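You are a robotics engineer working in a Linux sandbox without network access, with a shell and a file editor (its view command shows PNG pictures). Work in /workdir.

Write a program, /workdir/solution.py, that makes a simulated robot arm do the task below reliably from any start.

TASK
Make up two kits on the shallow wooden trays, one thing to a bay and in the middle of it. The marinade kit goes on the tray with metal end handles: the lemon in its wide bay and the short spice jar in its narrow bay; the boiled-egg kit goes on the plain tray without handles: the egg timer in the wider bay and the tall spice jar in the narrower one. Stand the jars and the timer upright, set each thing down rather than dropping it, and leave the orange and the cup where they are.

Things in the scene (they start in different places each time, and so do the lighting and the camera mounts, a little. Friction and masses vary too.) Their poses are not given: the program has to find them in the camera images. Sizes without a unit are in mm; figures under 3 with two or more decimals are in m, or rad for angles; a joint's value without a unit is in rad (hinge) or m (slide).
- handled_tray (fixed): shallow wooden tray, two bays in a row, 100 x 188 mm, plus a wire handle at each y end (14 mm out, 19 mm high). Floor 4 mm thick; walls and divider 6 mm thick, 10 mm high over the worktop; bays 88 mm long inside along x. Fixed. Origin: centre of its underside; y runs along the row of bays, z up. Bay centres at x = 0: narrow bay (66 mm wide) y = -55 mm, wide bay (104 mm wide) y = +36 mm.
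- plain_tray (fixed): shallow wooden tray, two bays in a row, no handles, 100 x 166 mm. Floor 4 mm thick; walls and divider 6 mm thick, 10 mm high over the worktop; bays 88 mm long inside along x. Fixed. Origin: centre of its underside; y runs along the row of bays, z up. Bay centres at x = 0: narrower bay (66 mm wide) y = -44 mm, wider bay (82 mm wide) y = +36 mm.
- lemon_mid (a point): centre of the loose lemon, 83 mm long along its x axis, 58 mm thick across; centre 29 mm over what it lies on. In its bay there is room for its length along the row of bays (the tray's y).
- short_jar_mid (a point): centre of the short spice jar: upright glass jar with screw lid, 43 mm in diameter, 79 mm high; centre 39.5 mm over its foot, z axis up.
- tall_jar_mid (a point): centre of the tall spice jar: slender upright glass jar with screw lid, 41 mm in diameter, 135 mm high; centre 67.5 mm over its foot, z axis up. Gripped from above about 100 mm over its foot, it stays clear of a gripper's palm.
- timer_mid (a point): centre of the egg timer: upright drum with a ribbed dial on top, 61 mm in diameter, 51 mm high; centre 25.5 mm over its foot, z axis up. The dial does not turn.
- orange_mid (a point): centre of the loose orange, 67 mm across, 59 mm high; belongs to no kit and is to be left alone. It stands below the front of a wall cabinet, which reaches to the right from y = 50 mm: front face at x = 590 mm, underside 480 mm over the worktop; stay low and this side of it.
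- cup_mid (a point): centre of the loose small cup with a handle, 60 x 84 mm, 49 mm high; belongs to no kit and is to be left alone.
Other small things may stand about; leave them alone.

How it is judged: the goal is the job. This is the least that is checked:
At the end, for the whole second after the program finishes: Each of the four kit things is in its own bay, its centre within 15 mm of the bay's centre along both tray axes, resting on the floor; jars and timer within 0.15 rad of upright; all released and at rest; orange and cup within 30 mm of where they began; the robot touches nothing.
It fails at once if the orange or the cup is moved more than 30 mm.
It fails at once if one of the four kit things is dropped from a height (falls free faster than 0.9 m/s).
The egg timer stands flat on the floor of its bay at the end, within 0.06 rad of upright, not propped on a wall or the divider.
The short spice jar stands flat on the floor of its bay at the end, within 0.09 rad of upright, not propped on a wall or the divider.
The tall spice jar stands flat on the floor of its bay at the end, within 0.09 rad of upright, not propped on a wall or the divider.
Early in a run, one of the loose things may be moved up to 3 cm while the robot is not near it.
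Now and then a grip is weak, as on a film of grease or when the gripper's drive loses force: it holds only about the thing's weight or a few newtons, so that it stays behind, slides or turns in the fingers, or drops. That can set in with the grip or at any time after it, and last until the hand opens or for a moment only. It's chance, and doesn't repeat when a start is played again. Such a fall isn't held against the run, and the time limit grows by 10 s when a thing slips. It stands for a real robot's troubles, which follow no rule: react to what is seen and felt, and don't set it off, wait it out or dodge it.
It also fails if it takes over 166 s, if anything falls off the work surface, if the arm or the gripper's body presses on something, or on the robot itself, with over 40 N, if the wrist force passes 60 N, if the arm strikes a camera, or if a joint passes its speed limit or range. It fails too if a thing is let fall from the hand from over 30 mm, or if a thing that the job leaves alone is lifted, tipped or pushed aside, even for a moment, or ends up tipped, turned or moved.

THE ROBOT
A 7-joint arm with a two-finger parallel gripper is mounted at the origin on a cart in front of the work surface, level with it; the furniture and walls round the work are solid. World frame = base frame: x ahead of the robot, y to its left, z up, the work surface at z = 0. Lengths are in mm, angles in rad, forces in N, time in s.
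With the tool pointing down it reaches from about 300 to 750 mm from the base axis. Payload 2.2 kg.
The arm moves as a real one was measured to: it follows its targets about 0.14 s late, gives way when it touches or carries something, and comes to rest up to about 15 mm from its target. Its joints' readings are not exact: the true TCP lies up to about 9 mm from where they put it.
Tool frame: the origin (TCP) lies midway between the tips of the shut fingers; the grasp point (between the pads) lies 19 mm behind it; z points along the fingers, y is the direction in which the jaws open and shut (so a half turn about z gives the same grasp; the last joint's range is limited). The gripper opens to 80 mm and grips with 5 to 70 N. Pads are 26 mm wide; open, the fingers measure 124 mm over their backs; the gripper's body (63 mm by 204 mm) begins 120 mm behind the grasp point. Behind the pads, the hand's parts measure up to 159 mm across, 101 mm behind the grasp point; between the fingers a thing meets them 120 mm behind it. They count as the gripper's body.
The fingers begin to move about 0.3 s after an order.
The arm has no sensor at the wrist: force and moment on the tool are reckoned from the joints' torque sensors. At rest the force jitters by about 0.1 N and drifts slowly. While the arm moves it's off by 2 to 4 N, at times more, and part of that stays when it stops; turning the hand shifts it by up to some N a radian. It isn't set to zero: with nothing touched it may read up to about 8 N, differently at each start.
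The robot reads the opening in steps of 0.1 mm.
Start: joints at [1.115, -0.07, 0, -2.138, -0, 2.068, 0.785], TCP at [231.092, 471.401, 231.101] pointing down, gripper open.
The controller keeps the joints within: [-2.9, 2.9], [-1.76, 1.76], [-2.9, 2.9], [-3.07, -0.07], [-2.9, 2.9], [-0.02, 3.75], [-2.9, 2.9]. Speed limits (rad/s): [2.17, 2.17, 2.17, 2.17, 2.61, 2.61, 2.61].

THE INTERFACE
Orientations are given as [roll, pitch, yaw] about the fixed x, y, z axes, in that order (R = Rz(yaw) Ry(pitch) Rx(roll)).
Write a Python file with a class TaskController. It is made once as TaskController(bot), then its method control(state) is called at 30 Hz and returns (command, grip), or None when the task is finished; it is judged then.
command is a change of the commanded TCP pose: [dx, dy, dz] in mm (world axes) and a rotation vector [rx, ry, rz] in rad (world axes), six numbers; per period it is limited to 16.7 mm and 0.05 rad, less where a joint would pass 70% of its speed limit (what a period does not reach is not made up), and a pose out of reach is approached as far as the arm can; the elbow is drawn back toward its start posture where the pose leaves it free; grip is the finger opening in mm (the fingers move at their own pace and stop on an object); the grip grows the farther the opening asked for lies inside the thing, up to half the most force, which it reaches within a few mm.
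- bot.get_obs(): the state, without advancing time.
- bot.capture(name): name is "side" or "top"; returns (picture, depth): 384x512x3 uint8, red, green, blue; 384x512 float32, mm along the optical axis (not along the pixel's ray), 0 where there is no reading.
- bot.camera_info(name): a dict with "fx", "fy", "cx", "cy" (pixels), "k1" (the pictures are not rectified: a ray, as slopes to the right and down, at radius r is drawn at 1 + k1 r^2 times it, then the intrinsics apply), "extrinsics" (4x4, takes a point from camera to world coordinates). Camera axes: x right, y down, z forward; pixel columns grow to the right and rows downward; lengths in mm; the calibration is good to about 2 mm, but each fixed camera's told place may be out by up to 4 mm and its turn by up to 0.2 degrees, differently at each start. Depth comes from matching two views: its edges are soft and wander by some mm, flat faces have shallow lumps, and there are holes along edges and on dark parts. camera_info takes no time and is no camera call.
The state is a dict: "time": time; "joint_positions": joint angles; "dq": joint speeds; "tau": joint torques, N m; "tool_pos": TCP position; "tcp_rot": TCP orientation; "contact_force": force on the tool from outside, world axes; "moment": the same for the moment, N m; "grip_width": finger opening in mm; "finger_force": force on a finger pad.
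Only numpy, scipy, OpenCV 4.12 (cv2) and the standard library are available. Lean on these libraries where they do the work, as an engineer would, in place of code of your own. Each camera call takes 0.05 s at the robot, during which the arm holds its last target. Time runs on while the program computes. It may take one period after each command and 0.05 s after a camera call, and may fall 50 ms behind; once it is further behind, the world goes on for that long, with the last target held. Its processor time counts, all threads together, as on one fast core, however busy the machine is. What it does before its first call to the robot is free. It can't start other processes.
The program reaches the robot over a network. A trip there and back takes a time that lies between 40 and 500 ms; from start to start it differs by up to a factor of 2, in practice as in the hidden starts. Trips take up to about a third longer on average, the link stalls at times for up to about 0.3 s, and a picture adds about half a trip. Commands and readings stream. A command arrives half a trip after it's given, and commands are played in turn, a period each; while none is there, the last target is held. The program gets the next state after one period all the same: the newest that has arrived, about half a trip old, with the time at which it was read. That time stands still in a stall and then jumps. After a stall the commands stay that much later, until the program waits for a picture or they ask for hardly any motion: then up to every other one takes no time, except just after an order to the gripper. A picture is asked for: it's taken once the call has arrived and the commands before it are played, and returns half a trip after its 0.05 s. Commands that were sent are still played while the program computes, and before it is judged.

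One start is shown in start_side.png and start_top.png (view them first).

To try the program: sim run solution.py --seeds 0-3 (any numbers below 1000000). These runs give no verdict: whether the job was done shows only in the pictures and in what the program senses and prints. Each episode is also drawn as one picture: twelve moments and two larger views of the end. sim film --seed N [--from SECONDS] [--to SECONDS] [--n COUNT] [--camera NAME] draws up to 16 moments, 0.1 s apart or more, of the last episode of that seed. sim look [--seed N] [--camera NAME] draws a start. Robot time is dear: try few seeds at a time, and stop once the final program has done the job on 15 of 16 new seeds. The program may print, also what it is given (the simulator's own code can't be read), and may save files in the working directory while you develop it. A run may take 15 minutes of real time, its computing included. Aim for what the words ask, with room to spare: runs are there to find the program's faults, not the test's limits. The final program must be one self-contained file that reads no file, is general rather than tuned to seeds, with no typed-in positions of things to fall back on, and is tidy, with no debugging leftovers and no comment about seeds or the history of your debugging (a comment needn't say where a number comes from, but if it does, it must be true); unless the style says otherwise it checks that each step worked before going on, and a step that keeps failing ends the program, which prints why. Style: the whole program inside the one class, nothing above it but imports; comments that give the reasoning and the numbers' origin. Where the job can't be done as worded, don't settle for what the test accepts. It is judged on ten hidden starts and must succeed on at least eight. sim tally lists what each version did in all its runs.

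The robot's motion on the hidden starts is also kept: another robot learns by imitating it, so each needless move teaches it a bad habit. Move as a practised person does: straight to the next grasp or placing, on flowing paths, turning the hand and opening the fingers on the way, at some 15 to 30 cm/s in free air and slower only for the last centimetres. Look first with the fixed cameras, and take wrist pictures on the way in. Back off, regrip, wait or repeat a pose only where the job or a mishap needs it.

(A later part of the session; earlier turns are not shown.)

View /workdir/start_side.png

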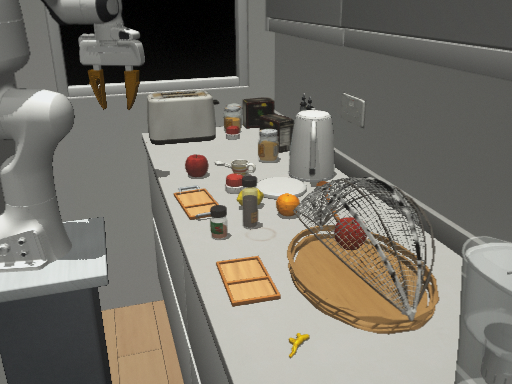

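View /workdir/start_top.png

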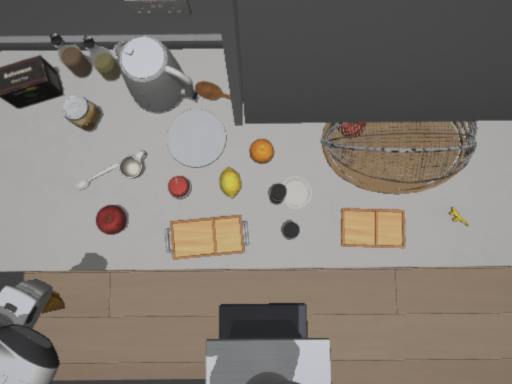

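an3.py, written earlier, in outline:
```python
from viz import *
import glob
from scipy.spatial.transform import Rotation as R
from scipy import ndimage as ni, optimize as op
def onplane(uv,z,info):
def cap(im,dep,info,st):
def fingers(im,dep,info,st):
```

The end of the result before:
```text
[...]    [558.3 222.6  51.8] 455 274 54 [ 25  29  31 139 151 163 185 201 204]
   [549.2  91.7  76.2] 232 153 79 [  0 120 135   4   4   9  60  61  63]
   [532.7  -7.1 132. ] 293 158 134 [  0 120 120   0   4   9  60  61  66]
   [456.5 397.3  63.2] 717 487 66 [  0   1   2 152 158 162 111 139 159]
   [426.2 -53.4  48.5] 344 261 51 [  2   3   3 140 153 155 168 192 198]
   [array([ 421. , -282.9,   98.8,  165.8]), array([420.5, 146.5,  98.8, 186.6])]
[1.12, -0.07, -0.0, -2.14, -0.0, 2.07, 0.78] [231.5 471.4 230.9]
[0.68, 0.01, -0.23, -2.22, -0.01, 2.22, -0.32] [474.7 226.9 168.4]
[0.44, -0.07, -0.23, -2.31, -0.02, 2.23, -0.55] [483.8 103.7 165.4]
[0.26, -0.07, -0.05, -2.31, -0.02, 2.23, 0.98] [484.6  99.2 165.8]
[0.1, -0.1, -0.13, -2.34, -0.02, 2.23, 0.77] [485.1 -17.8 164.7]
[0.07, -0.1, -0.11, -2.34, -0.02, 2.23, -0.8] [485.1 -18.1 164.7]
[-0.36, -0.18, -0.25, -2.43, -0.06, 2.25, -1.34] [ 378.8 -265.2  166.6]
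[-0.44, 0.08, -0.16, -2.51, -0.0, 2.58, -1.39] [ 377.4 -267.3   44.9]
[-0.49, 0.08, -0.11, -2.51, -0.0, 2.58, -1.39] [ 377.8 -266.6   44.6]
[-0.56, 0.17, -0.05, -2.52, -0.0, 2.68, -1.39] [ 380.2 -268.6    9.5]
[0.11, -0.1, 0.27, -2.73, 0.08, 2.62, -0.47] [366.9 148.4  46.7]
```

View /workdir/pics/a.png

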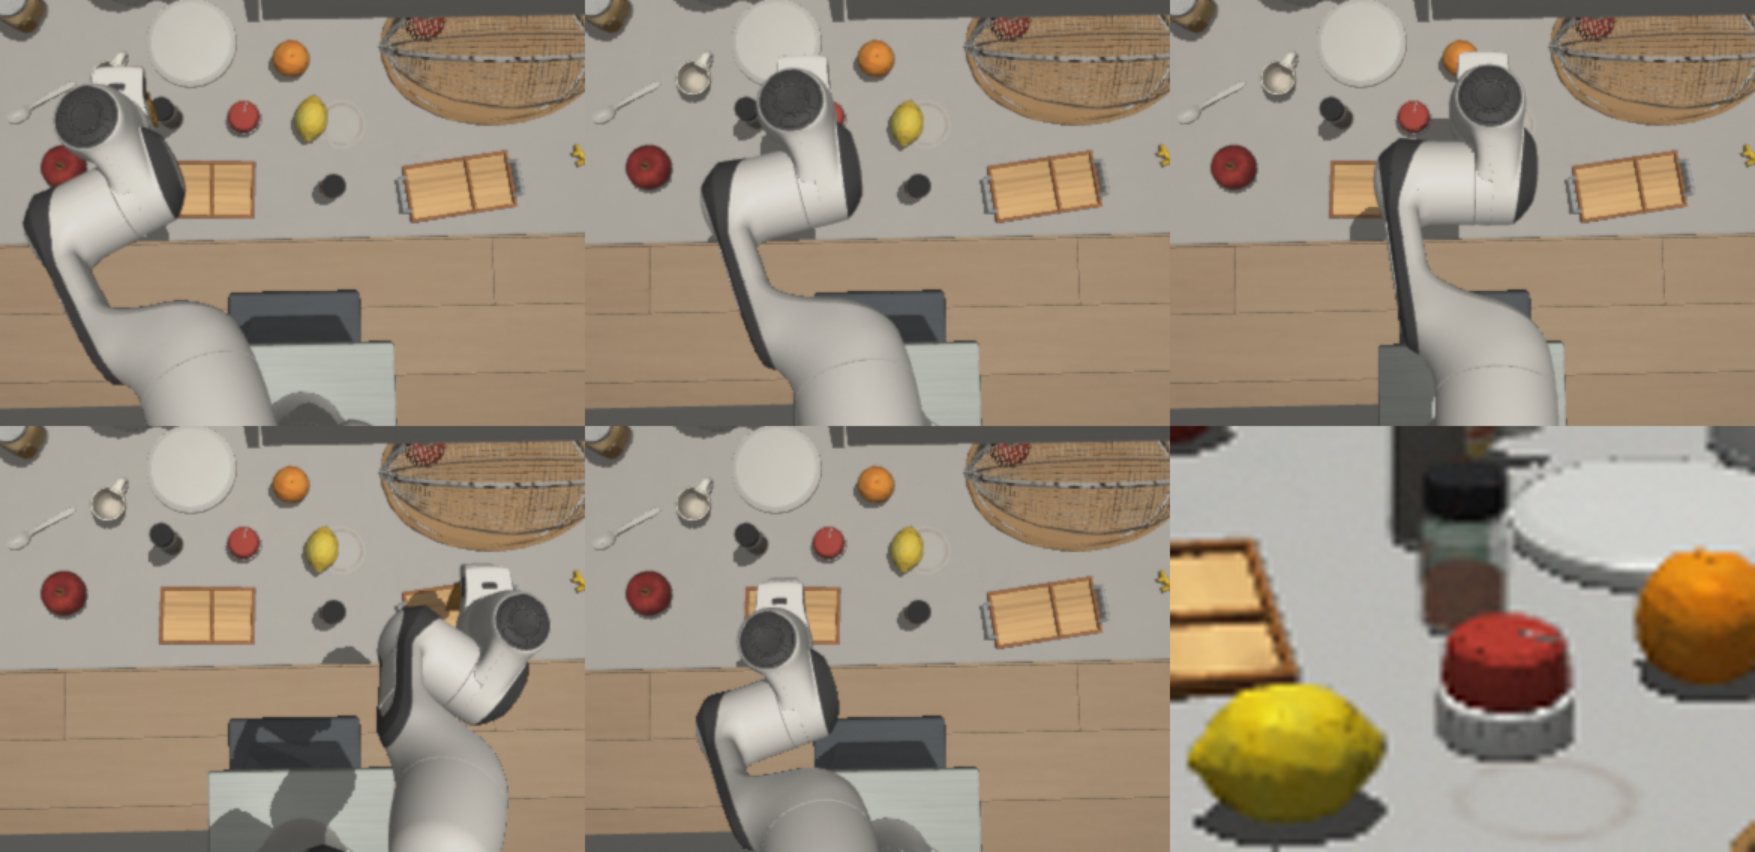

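```bash
cd /workdir; cat > an5.py <<'E'
from an3 import *
for k in range(3):
    d=pickle.load(open(f'data/p{k}.pkl','rb'))
    for cam in('top','side'):
        im,dep=d[cam]; P=cloud(dep,d[cam+'_info']); m=(P[...,2]>400)&(P[...,0]>500)&(P[...,0]<680)&(dep>0); Q=P[m]
        print(cam,len(Q),np.percentile(Q,[.5,5,50,95,99.5],axis=0).T.round().tolist())
        for lo,hi in((440,480),(480,520),(520,600),(600,800)):
            q=Q[(Q[:,2]>lo)&(Q[:,2]<hi)]
            if len(q)>20: print('   ',lo,len(q),np.percentile(q[:,0],[2,50]),np.percentile(q[:,1],[99]))
d=pickle.load(open(glob.glob('data/m0*')[0],'rb'))
G=np.zeros((700,700),np.uint8); S=np.zeros((700,700),np.uint8)
for p in d['pics'][1:]:
    t=p[3]['tool_pos']; a=np.arctan2(t[1],t[0])
    for cam,i in(('top',1),('side',2)):
        P=cloud(p[i][1],d['info']['top' if i==1 else 'side']); Q=P[(p[i][1]>0)&(P[...,2]>t[2]+255)&(P[...,0]<560)&(P[...,2]<t[2]+420)]-t
        r=Q[:,0]*np.cos(a)+Q[:,1]*np.sin(a); g=-Q[:,0]*np.sin(a)+Q[:,1]*np.cos(a)
        ok=(abs(g)<340)&(r>-490)&(r<190)
        if i==1: G[(200-r[ok]).astype(int),(350-g[ok]).astype(int)]=255
        ok&=abs(g)<150
        S[(500-Q[ok,2]).astype(int),(500+r[ok]).astype(int)]=255
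o=cv2.cvtColor(np.hstack([G,S]),cv2.COLOR_GRAY2BGR)
for v in range(0,1400,50): cv2.line(o,(v,0),(v,700),(0,120,0)); cv2.line(o,(0,v),(1400,v),(0,120,0))
cv2.circle(o,(350,200),4,(0,0,255),-1);cv2.circle(o,(1200,500),4,(0,0,255),-1)
cv2.imwrite('pics/a.png',o)
E
python3 an5.py
```

View /workdir/pics/a.png

```text
top 32625 [[586.0, 587.0, 589.0, 593.0, 604.0], [-387.0, -314.0, -118.0, 43.0, 61.0], [500.0, 553.0, 776.0, 905.0, 918.0]]
    440 59 [598.9 603.2] [44.]
    480 307 [590.  593.3] [59.7]
    520 3660 [586.5 588.6] [56.3]
    600 14518 [586.7 588.7] [59.2]
side 14372 [[583.0, 584.0, 586.0, 594.0, 614.0], [-726.0, -715.0, -563.0, -89.0, 38.0], [483.0, 492.0, 529.0, 564.0, 570.0]]
    440 50 [620.3 639.2] [312.8]
    480 5515 [587.9 592.6] [35.9]
    520 8807 [583.  585.4] [11.3]
top 33426 [[584.0, 585.0, 587.0, 590.0, 601.0], [-377.0, -300.0, -113.0, 43.0, 60.0], [510.0, 561.0, 794.0, 924.0, 935.0]]
    440 49 [596.7 599.2] [67.5]
    480 226 [587.8 591.1] [61.4]
    520 3215 [584.4 586.5] [56.7]
    600 13706 [584.3 586.4] [57.8]
side 12529 [[585.0, 586.0, 589.0, 598.0, 620.0], [-707.0, -693.0, -550.0, -102.0, 41.0], [479.0, 488.0, 523.0, 559.0, 567.0]]
    440 76 [611.  627.1] [-33.7]
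    480 5641 [587.  595.4] [40.]
    520 6812 [585.2 587.6] [-14.]
top 32340 [[581.0, 582.0, 584.0, 588.0, 600.0], [-378.0, -302.0, -111.0, 46.0, 64.0], [500.0, 552.0, 774.0, 899.0, 910.0]]
    440 75 [592.9 598. ] [77.1]
    480 293 [584.2 587.3] [67.3]
    520 3659 [581.6 583.5] [62.6]
    600 14631 [581.9 583.6] [62.6]
side 10706 [[586.0, 587.0, 592.0, 598.0, 615.0], [-710.0, -700.0, -568.0, -122.0, 38.0], [481.0, 489.0, 517.0, 549.0, 556.0]]
    440 46 [615.6 626.5] [67.6]
    480 5728 [587.8 595.6] [35.5]
    520 4932 [585.9 588.1] [-93.5]
```

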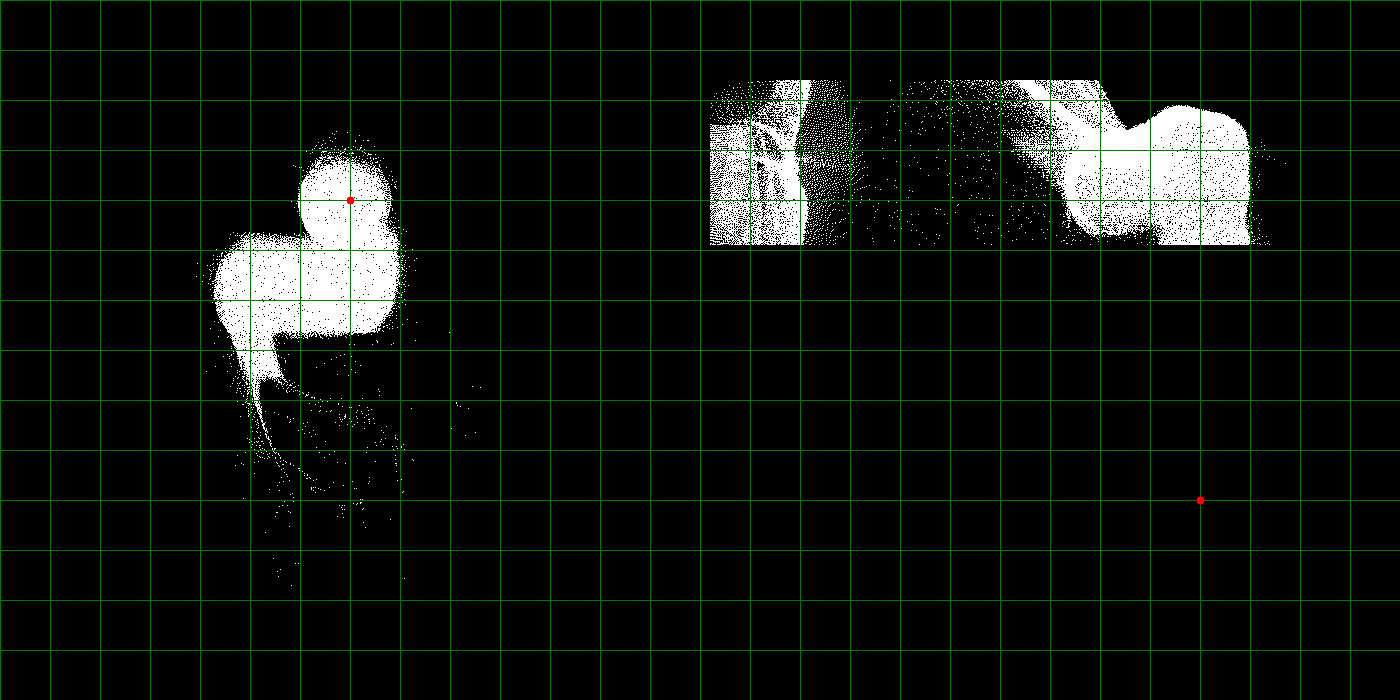

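```bash
cd /workdir; cat > solution.py <<'E'
import itertools
from collections import deque
from types import SimpleNamespace

import cv2
import numpy as np
from scipy import ndimage
from scipy.spatial.transform import Rotation


class TaskController:
    """Makes up the marinade kit and the boiled-egg kit.

    The job is a generator that yields once per control period. A pose is
    [x, y, z, yaw, pitch]: the tool points down, is pitched about its jaw axis
    and then yawed. Plans are made in the top camera's idea of the world; the
    same camera measures how far the arm's readings are from that.
    """

    DT = 1 / 30

    # Sizes are the task's. `tip` is the fingertips' height over the thing's
    # foot in a grasp. It puts the grasp point, 19 mm higher, on the lemon's
    # equator and above the jars' centres, so that they hang upright; the timer
    # is held by its drum, with the tips still above a tray's walls.
    KIT = {
        "lemon": dict(width=58, length=83, height=58, tip=10, tray="handled", bay=36),
        "short jar": dict(width=43, length=43, height=79, tip=32, tray="handled", bay=-55),
        "timer": dict(width=61, length=61, height=51, tip=10, tray="plain", bay=36),
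        "tall jar": dict(width=41, length=41, height=135, tip=75, tray="plain", bay=-44),
    }
    # Length, and the divider's place along it (from the task's bay sizes).
    TRAYS = {"handled": (188, -19), "plain": (166, -8)}
    TRAY_WIDTH, TRAY_FLOOR, TRAY_WALL = 100, 4, 10
    CABINET = np.array([590.0, 50.0, 480.0])  # its near, left, lower corner

    # The dark round cap on the wrist lies on the tool axis; its distance
    # behind the TCP and its radius were measured in top pictures.
    CAP_BACK, CAP_RADIUS = 385.3, 32.7

    # Height map of the worktop: corner, cell size, cells.
    MAP_ORIGIN, CELL, MAP_SHAPE = np.array([100.0, -640.0]), 4.0, (200, 320)
    MARGINS = (20, 12, 4)  # sideways room, from ample to the least accepted
    HEADROOM = 20          # twice the arm's error in height when moving fast

    SPEED, ACCEL, TURN_RATE = 280.0, 800.0, 1.2  # mm/s, mm/s^2, rad/s
    TRIES = 4

    def __init__(self, bot):
        self.bot = bot
        self.camera = bot.camera_info("top")
        self.eye = np.array(self.camera["extrinsics"])[:3, 3]
        pixels = np.stack(np.meshgrid(np.arange(512.0), np.arange(384.0)), -1)
        self.pixel_rays = self.rays(pixels).astype(np.float32)

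        self.things = {name: SimpleNamespace(name=name, pos=None, heading=0.0, in_view=False,
                                             placed=False, checked=False, tries=0, **sizes)
                       for name, sizes in self.KIT.items()}
        self.trays = {}
        self.table = None                                   # worktop's apparent height per pixel
        self.clutter = np.zeros((384, 512, 3), np.float32)  # all but arm and kit, per pixel
        self.sightings = []                                 # (place, hand offset seen there)
        self.held = None

        self.state = bot.get_obs()
        self.target = np.r_[self.state["tool_pos"], self.state["tcp_rot"][2], 0.0]
        self.commanded = self.target.copy()
        self.droop = np.zeros(3)  # where the arm comes to rest, less where it is sent
        self.sent = deque([self.target[:3].copy()] * 24, maxlen=24)
        self.recent = deque([self.state], maxlen=30)
        self.opening = 80.0
        self.job = self.make_kits()

    def control(self, state):
        self.state = state
        if state["time"] > self.recent[-1]["time"]:
            self.recent.append(state)
        try:
            next(self.job)
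        except StopIteration:
            return None
        except RuntimeError as reason:
            print(f"Stopped: {reason}")
            return None
        wanted = self.target - np.r_[self.droop, 0, 0]
        step = wanted[:3] - self.commanded[:3]
        turn = Rotation.from_matrix(self.frame(wanted) @ self.frame(self.commanded).T).as_rotvec()
        self.commanded = wanted
        self.sent.append(wanted[:3])
        return np.r_[step, turn], self.opening

    # ------------------------------------------------------------------ the job

    def make_kits(self):
        self.look()
        for thing in self.things.values():
            if thing.pos is None:
                raise RuntimeError(f"the {thing.name} is not to be seen")
        while True:
            waiting = [t for t in self.things.values() if not t.placed]
            unchecked = [t for t in self.things.values() if not t.checked]
            if waiting:
                yield from self.move_to_bay(self.next_thing(waiting))
            elif unchecked:
                yield from self.get_sight_of(unchecked)
            else:
                print("Both kits are made up.")
                return

    def next_thing(self, waiting):
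        """The first of the shortest round, preferring one in view with room about it."""
        def cost(order):
            stops = [self.here()[:2]] + [p for t in order for p in (t.pos[:2], self.bay(t)[:2])]
            return np.linalg.norm(np.diff(stops, axis=0), axis=1).sum() + bother[order[0].name]

        bother = {t.name: 300 * self.plan_grasp(t)[1] + 200 * (not t.in_view) for t in waiting}
        return min(itertools.permutations(waiting), key=cost)[0]

    def move_to_bay(self, thing):
        thing.tries += 1
        if thing.tries > self.TRIES:
            raise RuntimeError(f"the {thing.name} is not in its bay after {self.TRIES} tries")
        # The hand must have been sighted before the first grasp, and the thing
        # must be in the latest picture, as it may have been moved.
        if not (thing.in_view and self.sightings):
            yield from self.get_sight_of([thing], then=thing.pos)
        if (yield from self.pick(thing)) and (yield from self.place(thing)):
            return
        self.held = None
        yield from self.release(thing)
        yield from self.get_sight_of([thing])

    def get_sight_of(self, things, then=None):
        for spare in (15, 70, 160):
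            yield from self.follow(self.plan_path(self.viewpoint(things, spare, then)))
            yield from self.wait(0.2)  # the arm's lag, so that the picture shows it at rest
            self.look()
            if all(t.in_view for t in things) and self.sightings:
                return
        missing = [t.name for t in things if not t.in_view] or ["wrist"]
        raise RuntimeError(f"the {' and the '.join(missing)} cannot be found")

    def pick(self, thing):
        pose, cost = self.plan_grasp(thing)
        if cost > 50:
            raise RuntimeError(f"there is no room for the fingers round the {thing.name}")
        self.opening = self.jaw_gap(thing)
        if (yield from self.follow(self.plan_path(pose), arrive=45, stop=self.bumped)):
            print(f"The fingers met something on the way to the {thing.name}.")
            return False

        # 12 mm inside the thing gives the full grip and shows a loss in the opening.
        self.opening = thing.width - 12
        self.held = thing
        yield from self.wait(0.3)
        self.look()
        if not (yield from self.wait(2.0, until=self.gripping)):
            print(f"The fingers shut without gripping the {thing.name}.")
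            return False
        thing.gripped_width = self.state["grip_width"]

        # The jaws centre the thing between them; along the pads it stays where it stood.
        tcp = self.state["tool_pos"] + self.hand_offset(self.state["tool_pos"])
        thing.in_hand = self.frame(pose).T @ (thing.pos - tcp) * [1, 0, 1]
        thing.grasp = pose
        return True

    def place(self, thing):
        def slipped():
            return self.state["grip_width"] < thing.gripped_width - 10

        def interrupted():
            return slipped() or self.touched_down(pose)

        pose = self.plan_set_down(thing)
        ended = yield from self.follow(self.plan_path(pose), arrive=25, stop=interrupted)
        # Feel on for the floor, slowly, as the force is known about 0.4 s late.
        for _ in range(45):
            if ended:
                break
            self.target[2] -= 14 * self.DT
            self.learn_droop()
            yield
            ended = interrupted()
        if slipped():
            print(f"The {thing.name} slipped out of the fingers.")
            return False
        # Take the pressure off, or the hand would drop when it lets go.
        self.target[2] = self.state["tool_pos"][2] - 2
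        thing.pos = self.bay(thing)
        thing.heading += pose[3] - thing.grasp[3]
        thing.placed, thing.checked = True, False
        yield from self.release(thing)
        return True

    def release(self, thing):
        self.opening = self.jaw_gap(thing)
        yield from self.wait(0.25)
        self.look()
        self.held = None
        if not (yield from self.wait(2.0, until=lambda: self.state["grip_width"] > thing.width + 5)):
            raise RuntimeError("the gripper does not open")

    # ------------------------------------------------------------------ feeling

    def gripping(self):
        widths = [s["grip_width"] for s in list(self.recent)[-3:]]
        return (self.state["finger_force"] > 3 and np.ptp(widths) < 0.5
                and abs(widths[-1] - self.held.width) < 9)

    def force_rise(self):
        """The force's change over the last half second; its zero drifts with the pose."""
        forces = np.array([s["contact_force"] for s in self.recent])
        if len(forces) < 20:
            return np.zeros(3)
        return forces[-3:].mean(0) - np.median(forces[-20:-7], axis=0)

    def bumped(self):
        return self.force_rise()[2] > 7

    def touched_down(self, pose):
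        tcp = self.state["tool_pos"] + self.hand_offset(pose)
        if np.linalg.norm(tcp[:2] - pose[:2]) > 15:
            return False
        # Moving alone shifts the force by up to 4 N, so ask for more while the floor is far.
        return self.force_rise()[2] > (3.5 if tcp[2] < pose[2] + 4 else 7)

    # ------------------------------------------------------------------- moving

    @staticmethod
    def frame(pose):
        return Rotation.from_euler("xyz", [np.pi, pose[4], pose[3]]).as_matrix()

    def hand_offset(self, place):
        """Where the camera sees the TCP, less where the arm reads it, near a place."""
        if not self.sightings:
            return np.zeros(3)
        places, offsets = map(np.array, zip(*self.sightings))
        weights = 1 / (np.sum((places[:, :2] - place[:2]) ** 2, axis=1) + 60.0 ** 2) ** 2
        return weights @ offsets / weights.sum()

    def here(self):
        return self.target + np.r_[self.hand_offset(self.target), 0, 0]

    def wait(self, seconds, until=lambda: False):
        for _ in range(round(seconds / self.DT)):
            if until():
                return True
            yield
        return until()

    def learn_droop(self):
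        """Joint friction leaves the arm some mm off its commands; make that up.

        The reading is compared with the nearest point of the path sent 0.25 to
        0.8 s ago, which works whatever the delay is just now.
        """
        if len(self.recent) < 4:
            return
        old, new = self.recent[-4], self.recent[-1]
        speed = np.linalg.norm((new["tool_pos"] - old["tool_pos"])[:2]) / (new["time"] - old["time"])
        if speed > 60:
            self.droop[:2] *= 0.93  # friction turns with the motion, so the old value is void
            return
        path = np.array(self.sent)[:-7]
        legs = np.diff(path, axis=0)
        away = new["tool_pos"] - self.droop - path[:-1]
        along = np.clip((away * legs).sum(1) / ((legs ** 2).sum(1) + 1e-9), 0, 1)
        away -= along[:, None] * legs
        self.droop += 0.15 * np.clip(away[np.linalg.norm(away, axis=1).argmin()], -6, 6)
        self.droop = np.clip(self.droop, -15, 15)

    def follow(self, path, arrive=None, stop=lambda: False):
        """Runs along a path, landing at `arrive` mm/s. True if `stop` ended it early."""
        ends = np.array([self.hand_offset(path[0]), self.hand_offset(path[-1])])
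        share = np.linspace(0, 1, len(path))[:, None]
        path = path - np.c_[ends[0] + share * (ends[1] - ends[0]), np.zeros((len(path), 2))]

        # Turning counts as distance, at the rate that lets both go flat out.
        scaled = path * np.r_[1, 1, 1, [self.SPEED / self.TURN_RATE] * 2]
        legs = np.diff(scaled, axis=0)
        lengths = np.maximum(np.linalg.norm(legs[:, :3], axis=1), np.abs(legs[:, 3:]).max(1)) + 1e-6
        bend = np.linalg.norm(np.diff(legs[:, :3] / lengths[:, None], axis=0), axis=1) / lengths[1:]
        speed = np.r_[0, np.minimum(self.SPEED, np.sqrt(self.ACCEL / (bend + 1e-6))), 0]
        if arrive:
            left = np.r_[np.cumsum(lengths[::-1])[::-1], 0]
            speed = np.minimum(speed, arrive + 2.5 * np.maximum(left - 8, 0))
        for i, length in enumerate(lengths):
            speed[i + 1] = min(speed[i + 1], np.sqrt(speed[i] ** 2 + 2 * self.ACCEL * length))
        for i, length in reversed(list(enumerate(lengths))):
            speed[i] = min(speed[i], np.sqrt(speed[i + 1] ** 2 + 1.4 * self.ACCEL * length))
        times = np.r_[0, np.cumsum(2 * lengths / (speed[1:] + speed[:-1]))]

        for time in np.arange(self.DT, times[-1] + self.DT, self.DT):
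            if stop():
                return True
            self.target = np.array([np.interp(time, times, axis) for axis in path.T])
            self.learn_droop()
            yield
        return False

    # ----------------------------------------------------------------- planning

    def bay(self, thing):
        centre, yaw = self.trays[thing.tray]
        return np.r_[centre + thing.bay * np.array([-np.sin(yaw), np.cos(yaw)]), self.TRAY_FLOOR]

    @staticmethod
    def jaw_gap(thing):
        return min(80.0, thing.width + 28.0)

    @staticmethod
    def hand_points(gap):
        """Points on the hand's outline in the tool frame, from the task's sizes."""
        backs = ((0, 0), (0, 10), (20, 18), (40, 22), (65, 30), (90, 38), (120, 40))
        fingers = [(x, side * (gap / 2 + out), -up)
                   for x in (-13, 13) for side in (-1, 1) for up, out in backs]
        body = [(x, y, z) for x in (-32, 32) for y in np.linspace(-102, 102, 9) for z in (-139, -205)]
        wrist = [(x, y, z) for x in (-45, 45) for y in (-45, 45) for z in (-260, -385)]
        return np.array(fingers + body + wrist, float)

    def outline(self, thing):
        """A thing's footprint, about its own centre."""
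        a = np.linspace(0, 2 * np.pi, 16, endpoint=False)
        flat = np.c_[thing.length / 2 * np.cos(a), thing.width / 2 * np.sin(a), np.zeros(16)]
        return Rotation.from_euler("z", thing.heading).apply(flat)

    def height_maps(self, without=None):
        """The scene's heights, grown sideways by each of the margins."""
        heights = self.clutter_map.copy()
        for thing in self.things.values():
            if thing is not without and thing.pos is not None:
                cells = ((thing.pos + self.outline(thing))[:, :2] - self.MAP_ORIGIN) / self.CELL
                shape = np.zeros_like(heights)
                cv2.fillConvexPoly(shape, np.round(cells[:, ::-1]).astype(np.int32),
                                   float(thing.pos[2] + thing.height))
                heights = np.maximum(heights, shape)
        sizes = [2 * round(margin / self.CELL) + 1 for margin in self.MARGINS]
        return [cv2.dilate(heights, cv2.getStructuringElement(cv2.MORPH_ELLIPSE, (n, n))) for n in sizes]

    def lowest(self, poses, points, heights):
        """For each pose, the TCP height at which the tool-frame points would touch the map."""
        frames = Rotation.from_euler("xyz", np.c_[np.full(len(poses), np.pi), poses[:, 4], poses[:, 3]])
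        reach = points @ frames.as_matrix().transpose(0, 2, 1)
        cells = np.round((poses[:, None, :2] + reach[..., :2] - self.MAP_ORIGIN) / self.CELL).astype(int)
        cells = np.clip(cells, 0, np.array(self.MAP_SHAPE) - 1)
        return (heights[cells[..., 0], cells[..., 1]] - reach[..., 2]).max(1)

    def cabinet_room(self, poses):
        """The gap between the wall cabinet and the wrist, a 50 mm ball 360 mm behind the TCP."""
        lean = np.sin(poses[:, 4])
        wrist = poses[:, :3] + 360 * np.c_[lean * np.cos(poses[:, 3]), lean * np.sin(poses[:, 3]),
                                          np.cos(poses[:, 4])]
        return np.linalg.norm(np.maximum((self.CABINET - wrist) * [1, -1, 1], 0), axis=1) - 50

    def best_pose(self, poses, thing):
        """The pose with room for the open hand that takes least turning, and its cost."""
        points = self.hand_points(self.jaw_gap(thing))
        tight = sum(self.lowest(poses, points, heights) > poses[:, 2]
                    for heights in self.height_maps(without=thing))
        above = poses + [0, 0, thing.height - thing.tip + 45, 0, 0]
        cost = (np.array([0, 1.0, 3.0, 100.0])[tight] + np.maximum(18 - self.cabinet_room(above), 0)
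                + 0.5 * np.abs(poses[:, 3] - self.target[3]) + 2 * np.abs(poses[:, 4]))
        return poses[cost.argmin()], cost.min()

    def yaws_along(self, heading):
        """The hand's yaws along a heading, either way, that the last joint can take."""
        return [yaw for yaw in heading % np.pi + np.array([-np.pi, 0, np.pi]) if -1.6 < yaw < 2.7]

    def plan_grasp(self, thing):
        if thing.length > thing.width:
            yaws = self.yaws_along(thing.heading)
        else:
            yaws = np.r_[self.target[3], np.arange(-1.2, 2.5, 0.15)]
        # Leaning about the jaw axis keeps the wrist from the cabinet and the thing upright.
        pitches = (0, -0.07, -0.14, -0.22, 0.07, 0.14, 0.22)
        return self.best_pose(np.array([np.r_[thing.pos + [0, 0, thing.tip], yaw, pitch]
                                        for yaw in yaws for pitch in pitches]), thing)

    def plan_set_down(self, thing):
        if thing.length > thing.width:
            row = self.trays[thing.tray][1] + np.pi / 2
            yaws = self.yaws_along(row + thing.grasp[3] - thing.heading)
        else:
            yaws = np.r_[self.target[3], np.arange(-1.2, 2.5, 0.15)]
        poses = np.array([[0, 0, 0, yaw, thing.grasp[4]] for yaw in yaws])
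        for pose in poses:
            pose[:3] = self.bay(thing) - self.frame(pose) @ thing.in_hand
        return self.best_pose(poses, thing)[0]

    def plan_path(self, goal):
        """A rounded arch to the goal, straight in plan unless a bow is shorter or spares the cabinet."""
        start = self.here()
        points = self.hand_points(self.state["grip_width"])
        if self.held:
            foot = self.held.in_hand + self.outline(self.held) @ self.frame(self.held.grasp)
            points = np.r_[points, foot, [self.held.in_hand]]
        else:
            points = np.r_[points, self.hand_points(self.opening), [[0, 0, 0]]]
        heights = self.height_maps(without=self.held)[0]

        share = (1 - np.cos(np.linspace(0, np.pi, 41))) / 2
        best, best_cost = None, np.inf
        for bow in (0, -40, 40, -100):
            track = start + share[:, None] * (goal - start)
            track[:, 0] += bow * 4 * share * (1 - share)
            floor = self.lowest(track, points, heights) + self.HEADROOM
            if self.held:
                # Straight up until the tips pass the thing's top, lest it stays behind and is dragged over.
                floor[0] = max(floor[0], self.held.pos[2] + self.held.height - 5)
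                floor[-1] = max(floor[-1], goal[2] + 30)
            path = self.arch(track, floor)
            cost = (np.linalg.norm(np.diff(path[:, :3], axis=0), axis=1).sum() + 0.5 * abs(bow)
                    + 50 * max(15 - self.cabinet_room(path).min(), 0))
            if cost < best_cost:
                best, best_cost = path, cost
        return best

    @staticmethod
    def arch(track, floor):
        """Lifts a track over a floor profile: up, a quarter ellipse, level, and down likewise."""
        if np.any(track[:, 2] < floor):
            run = np.r_[0, np.cumsum(np.linalg.norm(np.diff(track[:, :2], axis=0), axis=1))] + 1e-6
            ends = track[[0, -1], 2]
            # An end that lies among things needs 30 mm more for its bend.
            top = max(floor.max() + 5, *np.where(ends < floor[[0, -1]], floor[[0, -1]] + 30, ends))
            drops = top - np.maximum(ends, floor[[0, -1]]) + 1e-3
            spans = drops * min(2.0, run[-1] / drops.sum())
            lifted = track.copy()
            lifted[:, 2] = top
            for distance, span, end in zip((run, run[-1] - run), spans, ends):
                sag = 1 - np.sqrt(1 - np.clip(1 - distance / span, 0, 1) ** 2)
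                lifted[:, 2] -= sag * min(top - end, np.min((top - floor) / (sag + 1e-9)))
            track = np.r_[track[:1], lifted, track[-1:]]
        # Even steps of about 2 mm (a radian counts 100 mm), smoothed to take out what corners remain.
        run = np.r_[0, np.cumsum(np.linalg.norm(np.diff(track * [1, 1, 1, 100, 100], axis=0), axis=1))]
        steps = np.linspace(0, run[-1], int(run[-1] / 2) + 3)
        path = np.column_stack([np.interp(steps, run, axis) for axis in track.T])
        padded = np.pad(path, ((16, 16), (0, 0)), "reflect", reflect_type="odd")
        return ndimage.gaussian_filter1d(padded, 4, axis=0)[16:-16]

    def viewpoint(self, things, spare, then=None):
        """The pose, least out of the way, from which the arm leaves the things in view."""
        start = self.here()
        x, y = np.meshgrid(np.arange(300, 561, 20), np.arange(-460, 481, 20))
        poses = np.tile(np.r_[start[:4], 0], (x.size, 1))
        poses[:, 0], poses[:, 1] = x.ravel(), y.ravel()
        points = np.r_[self.hand_points(80), [[0, 0, 0]]]
        poses[:, 2] = np.maximum(self.lowest(poses, points, self.height_maps()[0]) + 2 * self.HEADROOM,
                                 max(t.pos[2] + t.height for t in things) + 50)

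        # The arm as balls, measured in top pictures: (outward, leftward, up, radius) from the TCP.
        arm = np.array([[0, 0, 350, 50], [0, 0, 240, 55], [-88, 0, 320, 55], [-88, 85, 320, 55],
                        [-170, 85, 390, 45], [-260, 40, 470, 80]], float)
        out = poses[:, :2] / np.linalg.norm(poses[:, :2], axis=1, keepdims=True)
        axes = np.stack([np.c_[out, 0 * x.ravel()], np.c_[-out[:, 1], out[:, 0], 0 * x.ravel()],
                         np.tile([0, 0, 1], (x.size, 1))], 1)
        hand = np.array([[0, side * across, -up, radius] for side in (-1, 1) for across, up, radius
                         in ((70, 175, 45), (25, 175, 45), (55, 90, 30), (45, 20, 20))])
        hand_balls = np.tile(hand[:, :3] @ self.frame(poses[0]).T, (x.size, 1, 1))
        balls = poses[:, None, :3] + np.concatenate([arm[:, :3] @ axes, hand_balls], 1) - self.eye
        cost = np.linalg.norm(poses[:, :3] - start[:3], axis=1)
        for thing in things:
            sight = thing.pos + [0, 0, thing.height / 2] - self.eye
            gap = np.linalg.norm(np.cross(balls, sight / np.linalg.norm(sight)), axis=2)
            gap = (gap - np.r_[arm[:, 3], hand[:, 3]]).min(1) - thing.length / 2
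            cost += 20 * np.maximum(spare - gap, 0)
        if then is not None:
            cost += 1.5 * np.linalg.norm(poses[:, :3] - then, axis=1)
        cost += 1e4 * ((self.cabinet_room(poses) < 25) | (np.hypot(x, y).ravel() < 360))
        return poses[cost.argmin()]

    # ------------------------------------------------------------------- seeing

    def rays(self, pixels):
        """World directions through pixels, of unit depth along the optical axis."""
        cam = self.camera
        slopes = (pixels - [cam["cx"], cam["cy"]]) / [cam["fx"], cam["fy"]]
        slopes = slopes / (1 + cam["k1"] * (slopes ** 2).sum(-1, keepdims=True))
        return np.concatenate([slopes, np.ones_like(slopes[..., :1])], -1) @ np.array(cam["extrinsics"])[:3, :3].T

    def project(self, points):
        cam = self.camera
        local = (points - self.eye) @ np.array(cam["extrinsics"])[:3, :3]
        slopes = local[..., :2] / local[..., 2:]
        slopes = slopes * (1 + cam["k1"] * (slopes ** 2).sum(-1, keepdims=True))
        return slopes * [cam["fx"], cam["fy"]] + [cam["cx"], cam["cy"]]

    def on_plane(self, mask, z):
        """Where the masked pixels' rays meet a level plane; sharper than the depth picture."""
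        rays = self.pixel_rays[mask]
        return self.eye[:2] + rays[:, :2] * ((z - self.eye[2]) / rays[:, 2:])

    def sample(self, picture, points):
        pixels = self.project(points)
        return ndimage.map_coordinates(picture, [pixels[..., 1], pixels[..., 0]], order=1)

    def silhouette(self, points, grow):
        mask = np.zeros((384, 512), np.uint8)
        hull = cv2.convexHull(np.round(self.project(points)).astype(np.int32))
        cv2.fillConvexPoly(mask, hull, 1)
        cv2.polylines(mask, [hull], True, 1, 2 * grow + 1)
        return mask > 0

    @staticmethod
    def patches(mask, smallest, largest):
        _, labels, stats, _ = cv2.connectedComponentsWithStats(mask.astype(np.uint8), connectivity=4)
        return [labels == i for i, area in enumerate(stats[:, cv2.CC_STAT_AREA]) if i and smallest <= area <= largest]

    def look(self):
        picture, depth = self.bot.capture("top")
        self.state = self.bot.get_obs()
        self.sent.extend([self.commanded[:3]] * 8)  # the target was held meanwhile

        holes = depth == 0
        cloud = self.eye.astype(np.float32) + self.pixel_rays * cv2.medianBlur(depth, 3)[..., None]
        if self.table is None:
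            self.table = self.fit_worktop(cloud)
        cloud[..., 2] -= self.table
        hsv = cv2.cvtColor(picture, cv2.COLOR_RGB2HSV)
        view = SimpleNamespace(cloud=cloud, height=cloud[..., 2], grey=picture.mean(2, dtype=np.float32),
                               hue=hsv[..., 0], saturation=hsv[..., 1], value=hsv[..., 2])
        view.hidden = self.hidden_by_arm(view)
        view.worktop = (cloud[..., 0] > 280) & (np.hypot(cloud[..., 0], cloud[..., 1]) < 780) & (view.height > -15)

        if not self.trays:
            self.find_trays(view)
        self.find_hand(view)
        self.find_things(view)
        self.map_clutter(view, holes)

    @staticmethod
    def fit_worktop(cloud):
        """The camera's own errors make the worktop look a few mm high or low, and tilted."""
        points = cloud[::3, ::3].reshape(-1, 3)
        points = points[(points[:, 0] > 330) & (np.abs(points[:, 2]) < 15)]
        terms, near = np.c_[points[:, :2], np.ones(len(points))], slice(None)
        for _ in range(3):
            plane = np.linalg.lstsq(terms[near], points[near, 2], rcond=None)[0]
            near = np.abs(terms @ plane - points[:, 2]) < 6
        return (cloud[..., :2] @ plane[:2] + plane[2]).astype(np.float32)

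    def tool_in_view(self):
        tcp = self.state["tool_pos"]
        return tcp + self.hand_offset(tcp), Rotation.from_euler("xyz", self.state["tcp_rot"]).as_matrix()

    def hidden_by_arm(self, view):
        # Only the arm and the cabinet stand over 260 mm; two pixels more cover the depth's soft edges.
        high = cv2.morphologyEx((view.height > 260).astype(np.uint8), cv2.MORPH_OPEN, np.ones((3, 3)))
        hidden = cv2.dilate(high, np.ones((7, 7))) > 0
        tcp, frame = self.tool_in_view()
        points = self.hand_points(self.state["grip_width"])
        for part in (points[:, 2] >= -120, (points[:, 2] < -120) & (points[:, 2] > -300)):
            hidden |= self.silhouette(tcp + points[part] @ frame.T, 3)
        return hidden

    def find_trays(self, view):
        wood = (view.worktop & (view.hue > 5) & (view.hue < 34) & (view.saturation > 70) & (view.height < 22))
        wood = cv2.morphologyEx(wood.astype(np.uint8), cv2.MORPH_CLOSE, np.ones((3, 3)))
        # A pixel is 2.7 mm on the worktop, so the trays cover about 2300 and 2600.
        for patch in self.patches(cv2.morphologyEx(wood, cv2.MORPH_OPEN, np.ones((5, 5))), 1600, 3400):
            centre, sides, degrees = cv2.minAreaRect(self.on_plane(patch, self.TRAY_WALL / 2).astype(np.float32))
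            name = min(self.TRAYS, key=lambda n: abs(self.TRAYS[n][0] - max(sides)))
            length, divider = self.TRAYS[name]
            if abs(max(sides) - length) > 10 or abs(min(sides) - self.TRAY_WIDTH) > 10:
                continue
            # The divider, darker than the floor, tells which end is which.
            yaw = np.radians(degrees) + (np.pi / 2 if sides[0] > sides[1] else 0)
            line = np.array([[x, divider, self.TRAY_WALL] for x in range(-35, 36, 5)], float)
            yaw = min((yaw, yaw + np.pi), key=lambda a: self.sample(
                view.grey, Rotation.from_euler("z", a).apply(line) + np.r_[centre, 0]).mean())
            self.trays[name] = np.array(centre), yaw
        for name in self.TRAYS:
            if name not in self.trays:
                raise RuntimeError(f"the {name} tray is not to be seen")

    def fit_dark_disc(self, view, centre, frame, radius, search):
        """Centres a dark disc of known size on its edge; also gives the share of the edge found."""
        angles = np.linspace(0, 2 * np.pi, 48, endpoint=False)
        spokes = np.c_[np.cos(angles), np.sin(angles)]
        terms = np.c_[spokes, np.ones(48)]
        for reach in (search, search / 2, 4):
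            radii = np.arange(radius - reach, radius + reach, 0.5)
            profiles = self.sample(view.grey, centre + radii[:, None, None] * (spokes @ frame[:, :2].T))
            edge = radii[np.gradient(ndimage.gaussian_filter1d(profiles, 1.5, axis=0), axis=0).argmax(0)] - radius
            fit = np.zeros(3)
            for scale in (reach, reach / 2, 1.5, 1.0, 1.0):
                weights = 1 / np.sqrt(1 + ((edge - terms @ fit) / scale) ** 2)
                fit = np.linalg.lstsq(terms * weights[:, None], edge * weights, rcond=None)[0]
            centre = centre + frame[:, :2] @ fit[:2]
        return centre, np.mean(np.abs(edge - spokes @ fit[:2]) < 2)

    def find_hand(self, view):
        """Measures the hand's offset at the wrist cap, if the arm is at rest and in the picture."""
        tcp, frame = self.tool_in_view()
        expected = tcp - self.CAP_BACK * frame[:, 2]
        u, v = self.project(expected)
        if np.abs(self.state["dq"]).max() > 0.08 or not (30 < u < 482 and 30 < v < 354) or frame[2, 2] > -0.95:
            return
        cap, found = self.fit_dark_disc(view, expected, frame, self.CAP_RADIUS, 14)
        face = view.cloud[self.silhouette(cap + 16 * np.r_[frame.T[:2], -frame.T[:2]], 0)]
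        cap += frame[:, 2] * np.median((face - cap) @ frame[:, 2])
        offset = cap + self.CAP_BACK * frame[:, 2] - self.state["tool_pos"]
        # The task allows 9 mm for the arm and as much again for the camera.
        if found > 0.6 and np.linalg.norm(offset) < 20:
            self.sightings.append((self.state["tool_pos"].copy(), offset))

    def support(self, xy):
        """The height of what a thing stands on there: a tray's floor or the worktop."""
        for name, (centre, yaw) in self.trays.items():
            x, y, _ = Rotation.from_euler("z", -yaw).apply(np.r_[xy - centre, 0])
            if abs(x) < self.TRAY_WIDTH / 2 and abs(y) < self.TRAYS[name][0] / 2:
                return self.TRAY_FLOOR
        return 0

    def find_things(self, view):
        raised = view.worktop & (view.height > 15) & (view.height < 160)
        strong = view.saturation > 100
        # The lemon's hue is 23 to 31 and the orange's 14 to 22; the lids are black.
        colours = {"lemon": strong & (view.hue > 19) & (view.hue < 38),
                   "timer": strong & ((view.hue < 8) | (view.hue > 172))}
        for thing in self.things.values():
            thing.in_view = False
            if thing is self.held:
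                continue
            if thing.name in colours:
                found = [self.measure_coloured(view, thing, patch)
                         for patch in self.patches(raised & colours[thing.name], 180, 650)]
            else:
                lid = raised & (view.value < 90) & (view.saturation < 60) & (np.abs(view.height - thing.height) < 14)
                found = [self.measure_jar(view, thing, patch) for patch in self.patches(lid, 80, 320)]
            found = [f for f in found if f is not None]
            if not found:
                continue
            _, xy, thing.heading = min(found, key=lambda f: f[0])
            thing.pos, thing.in_view = np.r_[xy, self.support(xy)], True
            if thing.placed:
                # Within 10 mm of the middle even the timer, the tightest fit, clears the walls.
                off = Rotation.from_euler("z", -self.trays[thing.tray][1]).apply(thing.pos - self.bay(thing))
                thing.placed = thing.checked = np.abs(off[:2]).max() < 10

    def measure_coloured(self, view, thing, patch):
        """(misfit, place, heading) if the patch is the whole lemon or the timer's dial."""
        if view.hidden[patch].any():
            return None
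        lemon = thing.name == "lemon"
        base = self.support(np.median(view.cloud[patch][:, :2], axis=0))
        # The outline is the lemon's equator, or the red dial, 54 mm across, halfway up its side.
        points = self.on_plane(patch, base + (29 if lemon else 39))
        spread, axes = np.linalg.eigh(np.cov(points.T))
        sizes = np.r_[4 * np.sqrt(spread), np.percentile(view.height[patch], 85) - base]
        misfit = np.abs(sizes - ([58, 76, 56] if lemon else [54, 55, 50])).max()
        if misfit > 10 or (lemon and np.median(view.hue[patch]) < 21):
            return None
        return misfit, points.mean(0), np.arctan2(axes[1, 1], axes[0, 1]) if lemon else 0.0

    def measure_jar(self, view, thing, patch):
        """(misfit, place, heading) if the patch is a whole lid at this jar's height."""
        if view.hidden[patch].any():
            return None
        top = self.support(np.median(view.cloud[patch][:, :2], axis=0)) + thing.height
        centre = np.r_[self.on_plane(patch, top).mean(0), top]
        centre, found = self.fit_dark_disc(view, centre, np.eye(3), 20, 7)
        misfit = abs(np.median(view.height[patch]) - top)
        return (misfit, centre[:2], 0.0) if misfit < 9 and found > 0.5 else None

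    def map_clutter(self, view, holes):
        """Updates the height map where the picture shows neither the arm nor a kit thing."""
        fresh = ~view.hidden & ~holes
        for thing in self.things.values():
            if thing.pos is not None:
                foot = thing.pos + self.outline(thing)
                covered = self.silhouette(np.r_[foot, foot + [0, 0, thing.height]], 3)
                fresh &= ~covered
                if thing.in_view:
                    self.clutter[covered] = 0
        self.clutter[fresh] = view.cloud[fresh]
        # Below 14 mm there are only the trays' walls, which no grasp reaches down to, and noise.
        points = self.clutter[self.clutter[..., 2] > 14]
        cells = np.round((points[:, :2] - self.MAP_ORIGIN) / self.CELL).astype(int)
        inside = np.all((cells >= 0) & (cells < self.MAP_SHAPE), axis=1)
        self.clutter_map = np.zeros(self.MAP_SHAPE, np.float32)
        np.maximum.at(self.clutter_map, tuple(cells[inside].T), points[inside, 2])
E
cat > devtail.py <<'E'

import pickle, os, time as _time
_Base = TaskController
class _Bot:
    def __init__(s, b, o): s.b=b; s.o=o
    def get_obs(s): return s.b.get_obs()
    def camera_info(s,n): return s.b.camera_info(n)
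    def capture(s,n):
        r=s.b.capture(n); s.o.pics.append((len(s.o.log),n,r,s.b.get_obs(),s.o.held.name if s.o.held else None)); return r
class TaskController(_Base):
    def __init__(s, bot):
        s.log=[]; s.pics=[]; s.ev=[]
        np.set_printoptions(precision=1,suppress=True,linewidth=200)
        super().__init__(_Bot(bot,s))
    def p(s,*a): print('%.1f'%s.state['time'],*a)
    def look(s):
        old={n:(None if t.pos is None else t.pos.copy()) for n,t in s.things.items()}; k=len(s.sightings)
        super().look()
        m=''
        for n,t in s.things.items():
            if t.in_view:
                if old[n] is None: m+=f' {n}{t.pos[:2].round()}'
                elif np.linalg.norm((t.pos-old[n])[:2])>2.5 and not t.placed: m+=f' MOVED {n} {t.pos-old[n]}'
        s.p('look', 'off',s.sightings[-1][1] if len(s.sightings)>k else 'none dq%.2f'%abs(s.state['dq']).max(), ''.join(n[:2] +' ' for n,t in s.things.items() if t.in_view), m)
    def pick(s,t):
        r=yield from super().pick(t)
        if r: s.p('PICK',t.name,'err',s.tool_in_view()[0]-t.grasp[:3],'yaw %.2f pitch %.2f w %.1f F %.0f'%(*t.grasp[3:],t.gripped_width,s.state['finger_force']))
        return r
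    def release(s,t):
        if t.placed:
            tcp,fr=s.tool_in_view(); s.p('SET',t.name,'err',tcp+fr@t.in_hand-s.bay(t),'rise',s.force_rise(),'yaw %.2f w %.1f'%(s.target[3],s.state['grip_width']))
        yield from super().release(t)
    def control(s,st):
        import traceback
        try: r=super().control(st)
        except Exception: print(traceback.format_exc()); r=None
        s.log.append((st,s.target.copy(),s.commanded.copy(),s.opening,s.held.name if s.held else None))
        if r is None:
            key='%d'%round(s.eye[0]*100)
            print('END',key,[(n,(t.pos-s.bay(t))[:2].round(1).tolist()) for n,t in s.things.items() if t.pos is not None])
            pickle.dump(dict(log=s.log,pics=s.pics,info=s.camera),open(f'/workdir/data/r{key}.pkl','wb'))
        return r
E
cat > off.py <<'E'
import pickle, numpy as np, time, glob, cv2
from solution import TaskController as T
np.set_printoptions(precision=1,suppress=True,linewidth=200)
class B:
    def __init__(s,info,st,pic): s.i=info; s.st=st; s.pic=pic
    def get_obs(s): return s.st
    def camera_info(s,n): return s.i
    def capture(s,n): return s.pic
if __name__=='__main__':
  for k in range(6):
    d=pickle.load(open(f'data/p{k}.pkl','rb')); b=B(d['top_info'],d['state'],d['top']); c=T(b)
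    t=time.process_time(); c.look(); t1=time.process_time()-t
    print(k,'%.3f'%t1,c.trays,[(n,x.pos,round(x.heading,2)) for n,x in c.things.items()])
    b.pic=d['top2']; c.look(); print('    ',[(x.pos) for n,x in c.things.items()])
    t=time.process_time(); n=c.next_thing(list(c.things.values())); t1=time.process_time(); v=c.viewpoint([n],15,n.pos); t2=time.process_time(); p=c.plan_path(v); t3=time.process_time()
    print('    ',n.name,v,[c.plan_grasp(x) for x in c.things.values()],'%.3f %.3f %.3f'%(t1-t,t2-t1,t3-t2))
E
OMP_NUM_THREADS=1 OPENBLAS_NUM_THREADS=1 python3 off.py
```

```text
0 0.170 {'plain': (array([ 429.3, -270.6]), np.float64(6.149314723925974)), 'handled': (array([419.3, 140.9]), np.float64(6.15849650441624))} [('lemon', array([537.7, -21.6,   0. ]), np.float64(3.07)), ('short jar', array([552.5, 229.6,   0. ]), 0.0), ('timer', array([552.4,  97.7,   0. ]), 0.0), ('tall jar', array([436.6, -62.5,   0. ]), 0.0)]
     [array([538.1, -21.3,   0. ]), array([552.5, 229.6,   0. ]), array([551.8,  97.6,   0. ]), array([436.6, -62.5,   0. ])]
     short jar [480.  300.  129.    1.1   0. ] [(array([538.1, -21.3,  10. ,  -0. ,  -0.1]), np.float64(0.7220647461054404)), (array([552.5, 229.6,  32. ,   1.1,   0. ]), np.float64(0.0)), (array([551.8,  97.6,  10. ,   1.1,   0.1]), np.float64(0.14)), (array([436.6, -62.5,  75. ,   1.1,   0. ]), np.float64(0.0))] 0.069 0.019 0.018
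1 0.145 {'plain': (array([413.3, 133.8]), np.float64(6.184626775241825)), 'handled': (array([ 409.1, -287. ]), np.float64(0.02574883125607996))} [('lemon', array([420.5, -71.6,   0. ]), np.float64(3.05)), ('short jar', None, 0.0), ('timer', array([531.1, -16.6,   0. ]), 0.0), ('tall jar', array([560.6, 210. ,   0. ]), 0.0)]
     [array([420.4, -71.6,   0. ]), None, array([531.1, -16.6,   0. ]), array([560.6, 210. ,   0. ])]
Traceback (most recent call last):
  File "/workdir/off.py", line 15, in <module>
    t=time.process_time(); n=c.next_thing(list(c.things.values())); t1=time.process_time(); v=c.viewpoint([n],15,n.pos); t2=time.process_time(); p=c.plan_path(v); t3=time.process_time()
                             ~~~~~~~~~~~~^^^^^^^^^^^^^^^^^^^^^^^^^
  File "/workdir/solution.py", line 116, in next_thing
    bother = {t.name: 300 * self.plan_grasp(t)[1] + 200 * (not t.in_view) for t in waiting}
                            ~~~~~~~~~~~~~~~^^^
  File "/workdir/solution.py", line 377, in plan_grasp
    return self.best_pose(np.array([np.r_[thing.pos + [0, 0, thing.tip], yaw, pitch]
                                          ~~~~~~~~~~^~~~~~~~~~~~~~~~~~~
TypeError: unsupported operand type(s) for +: 'NoneType' and 'list'
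```

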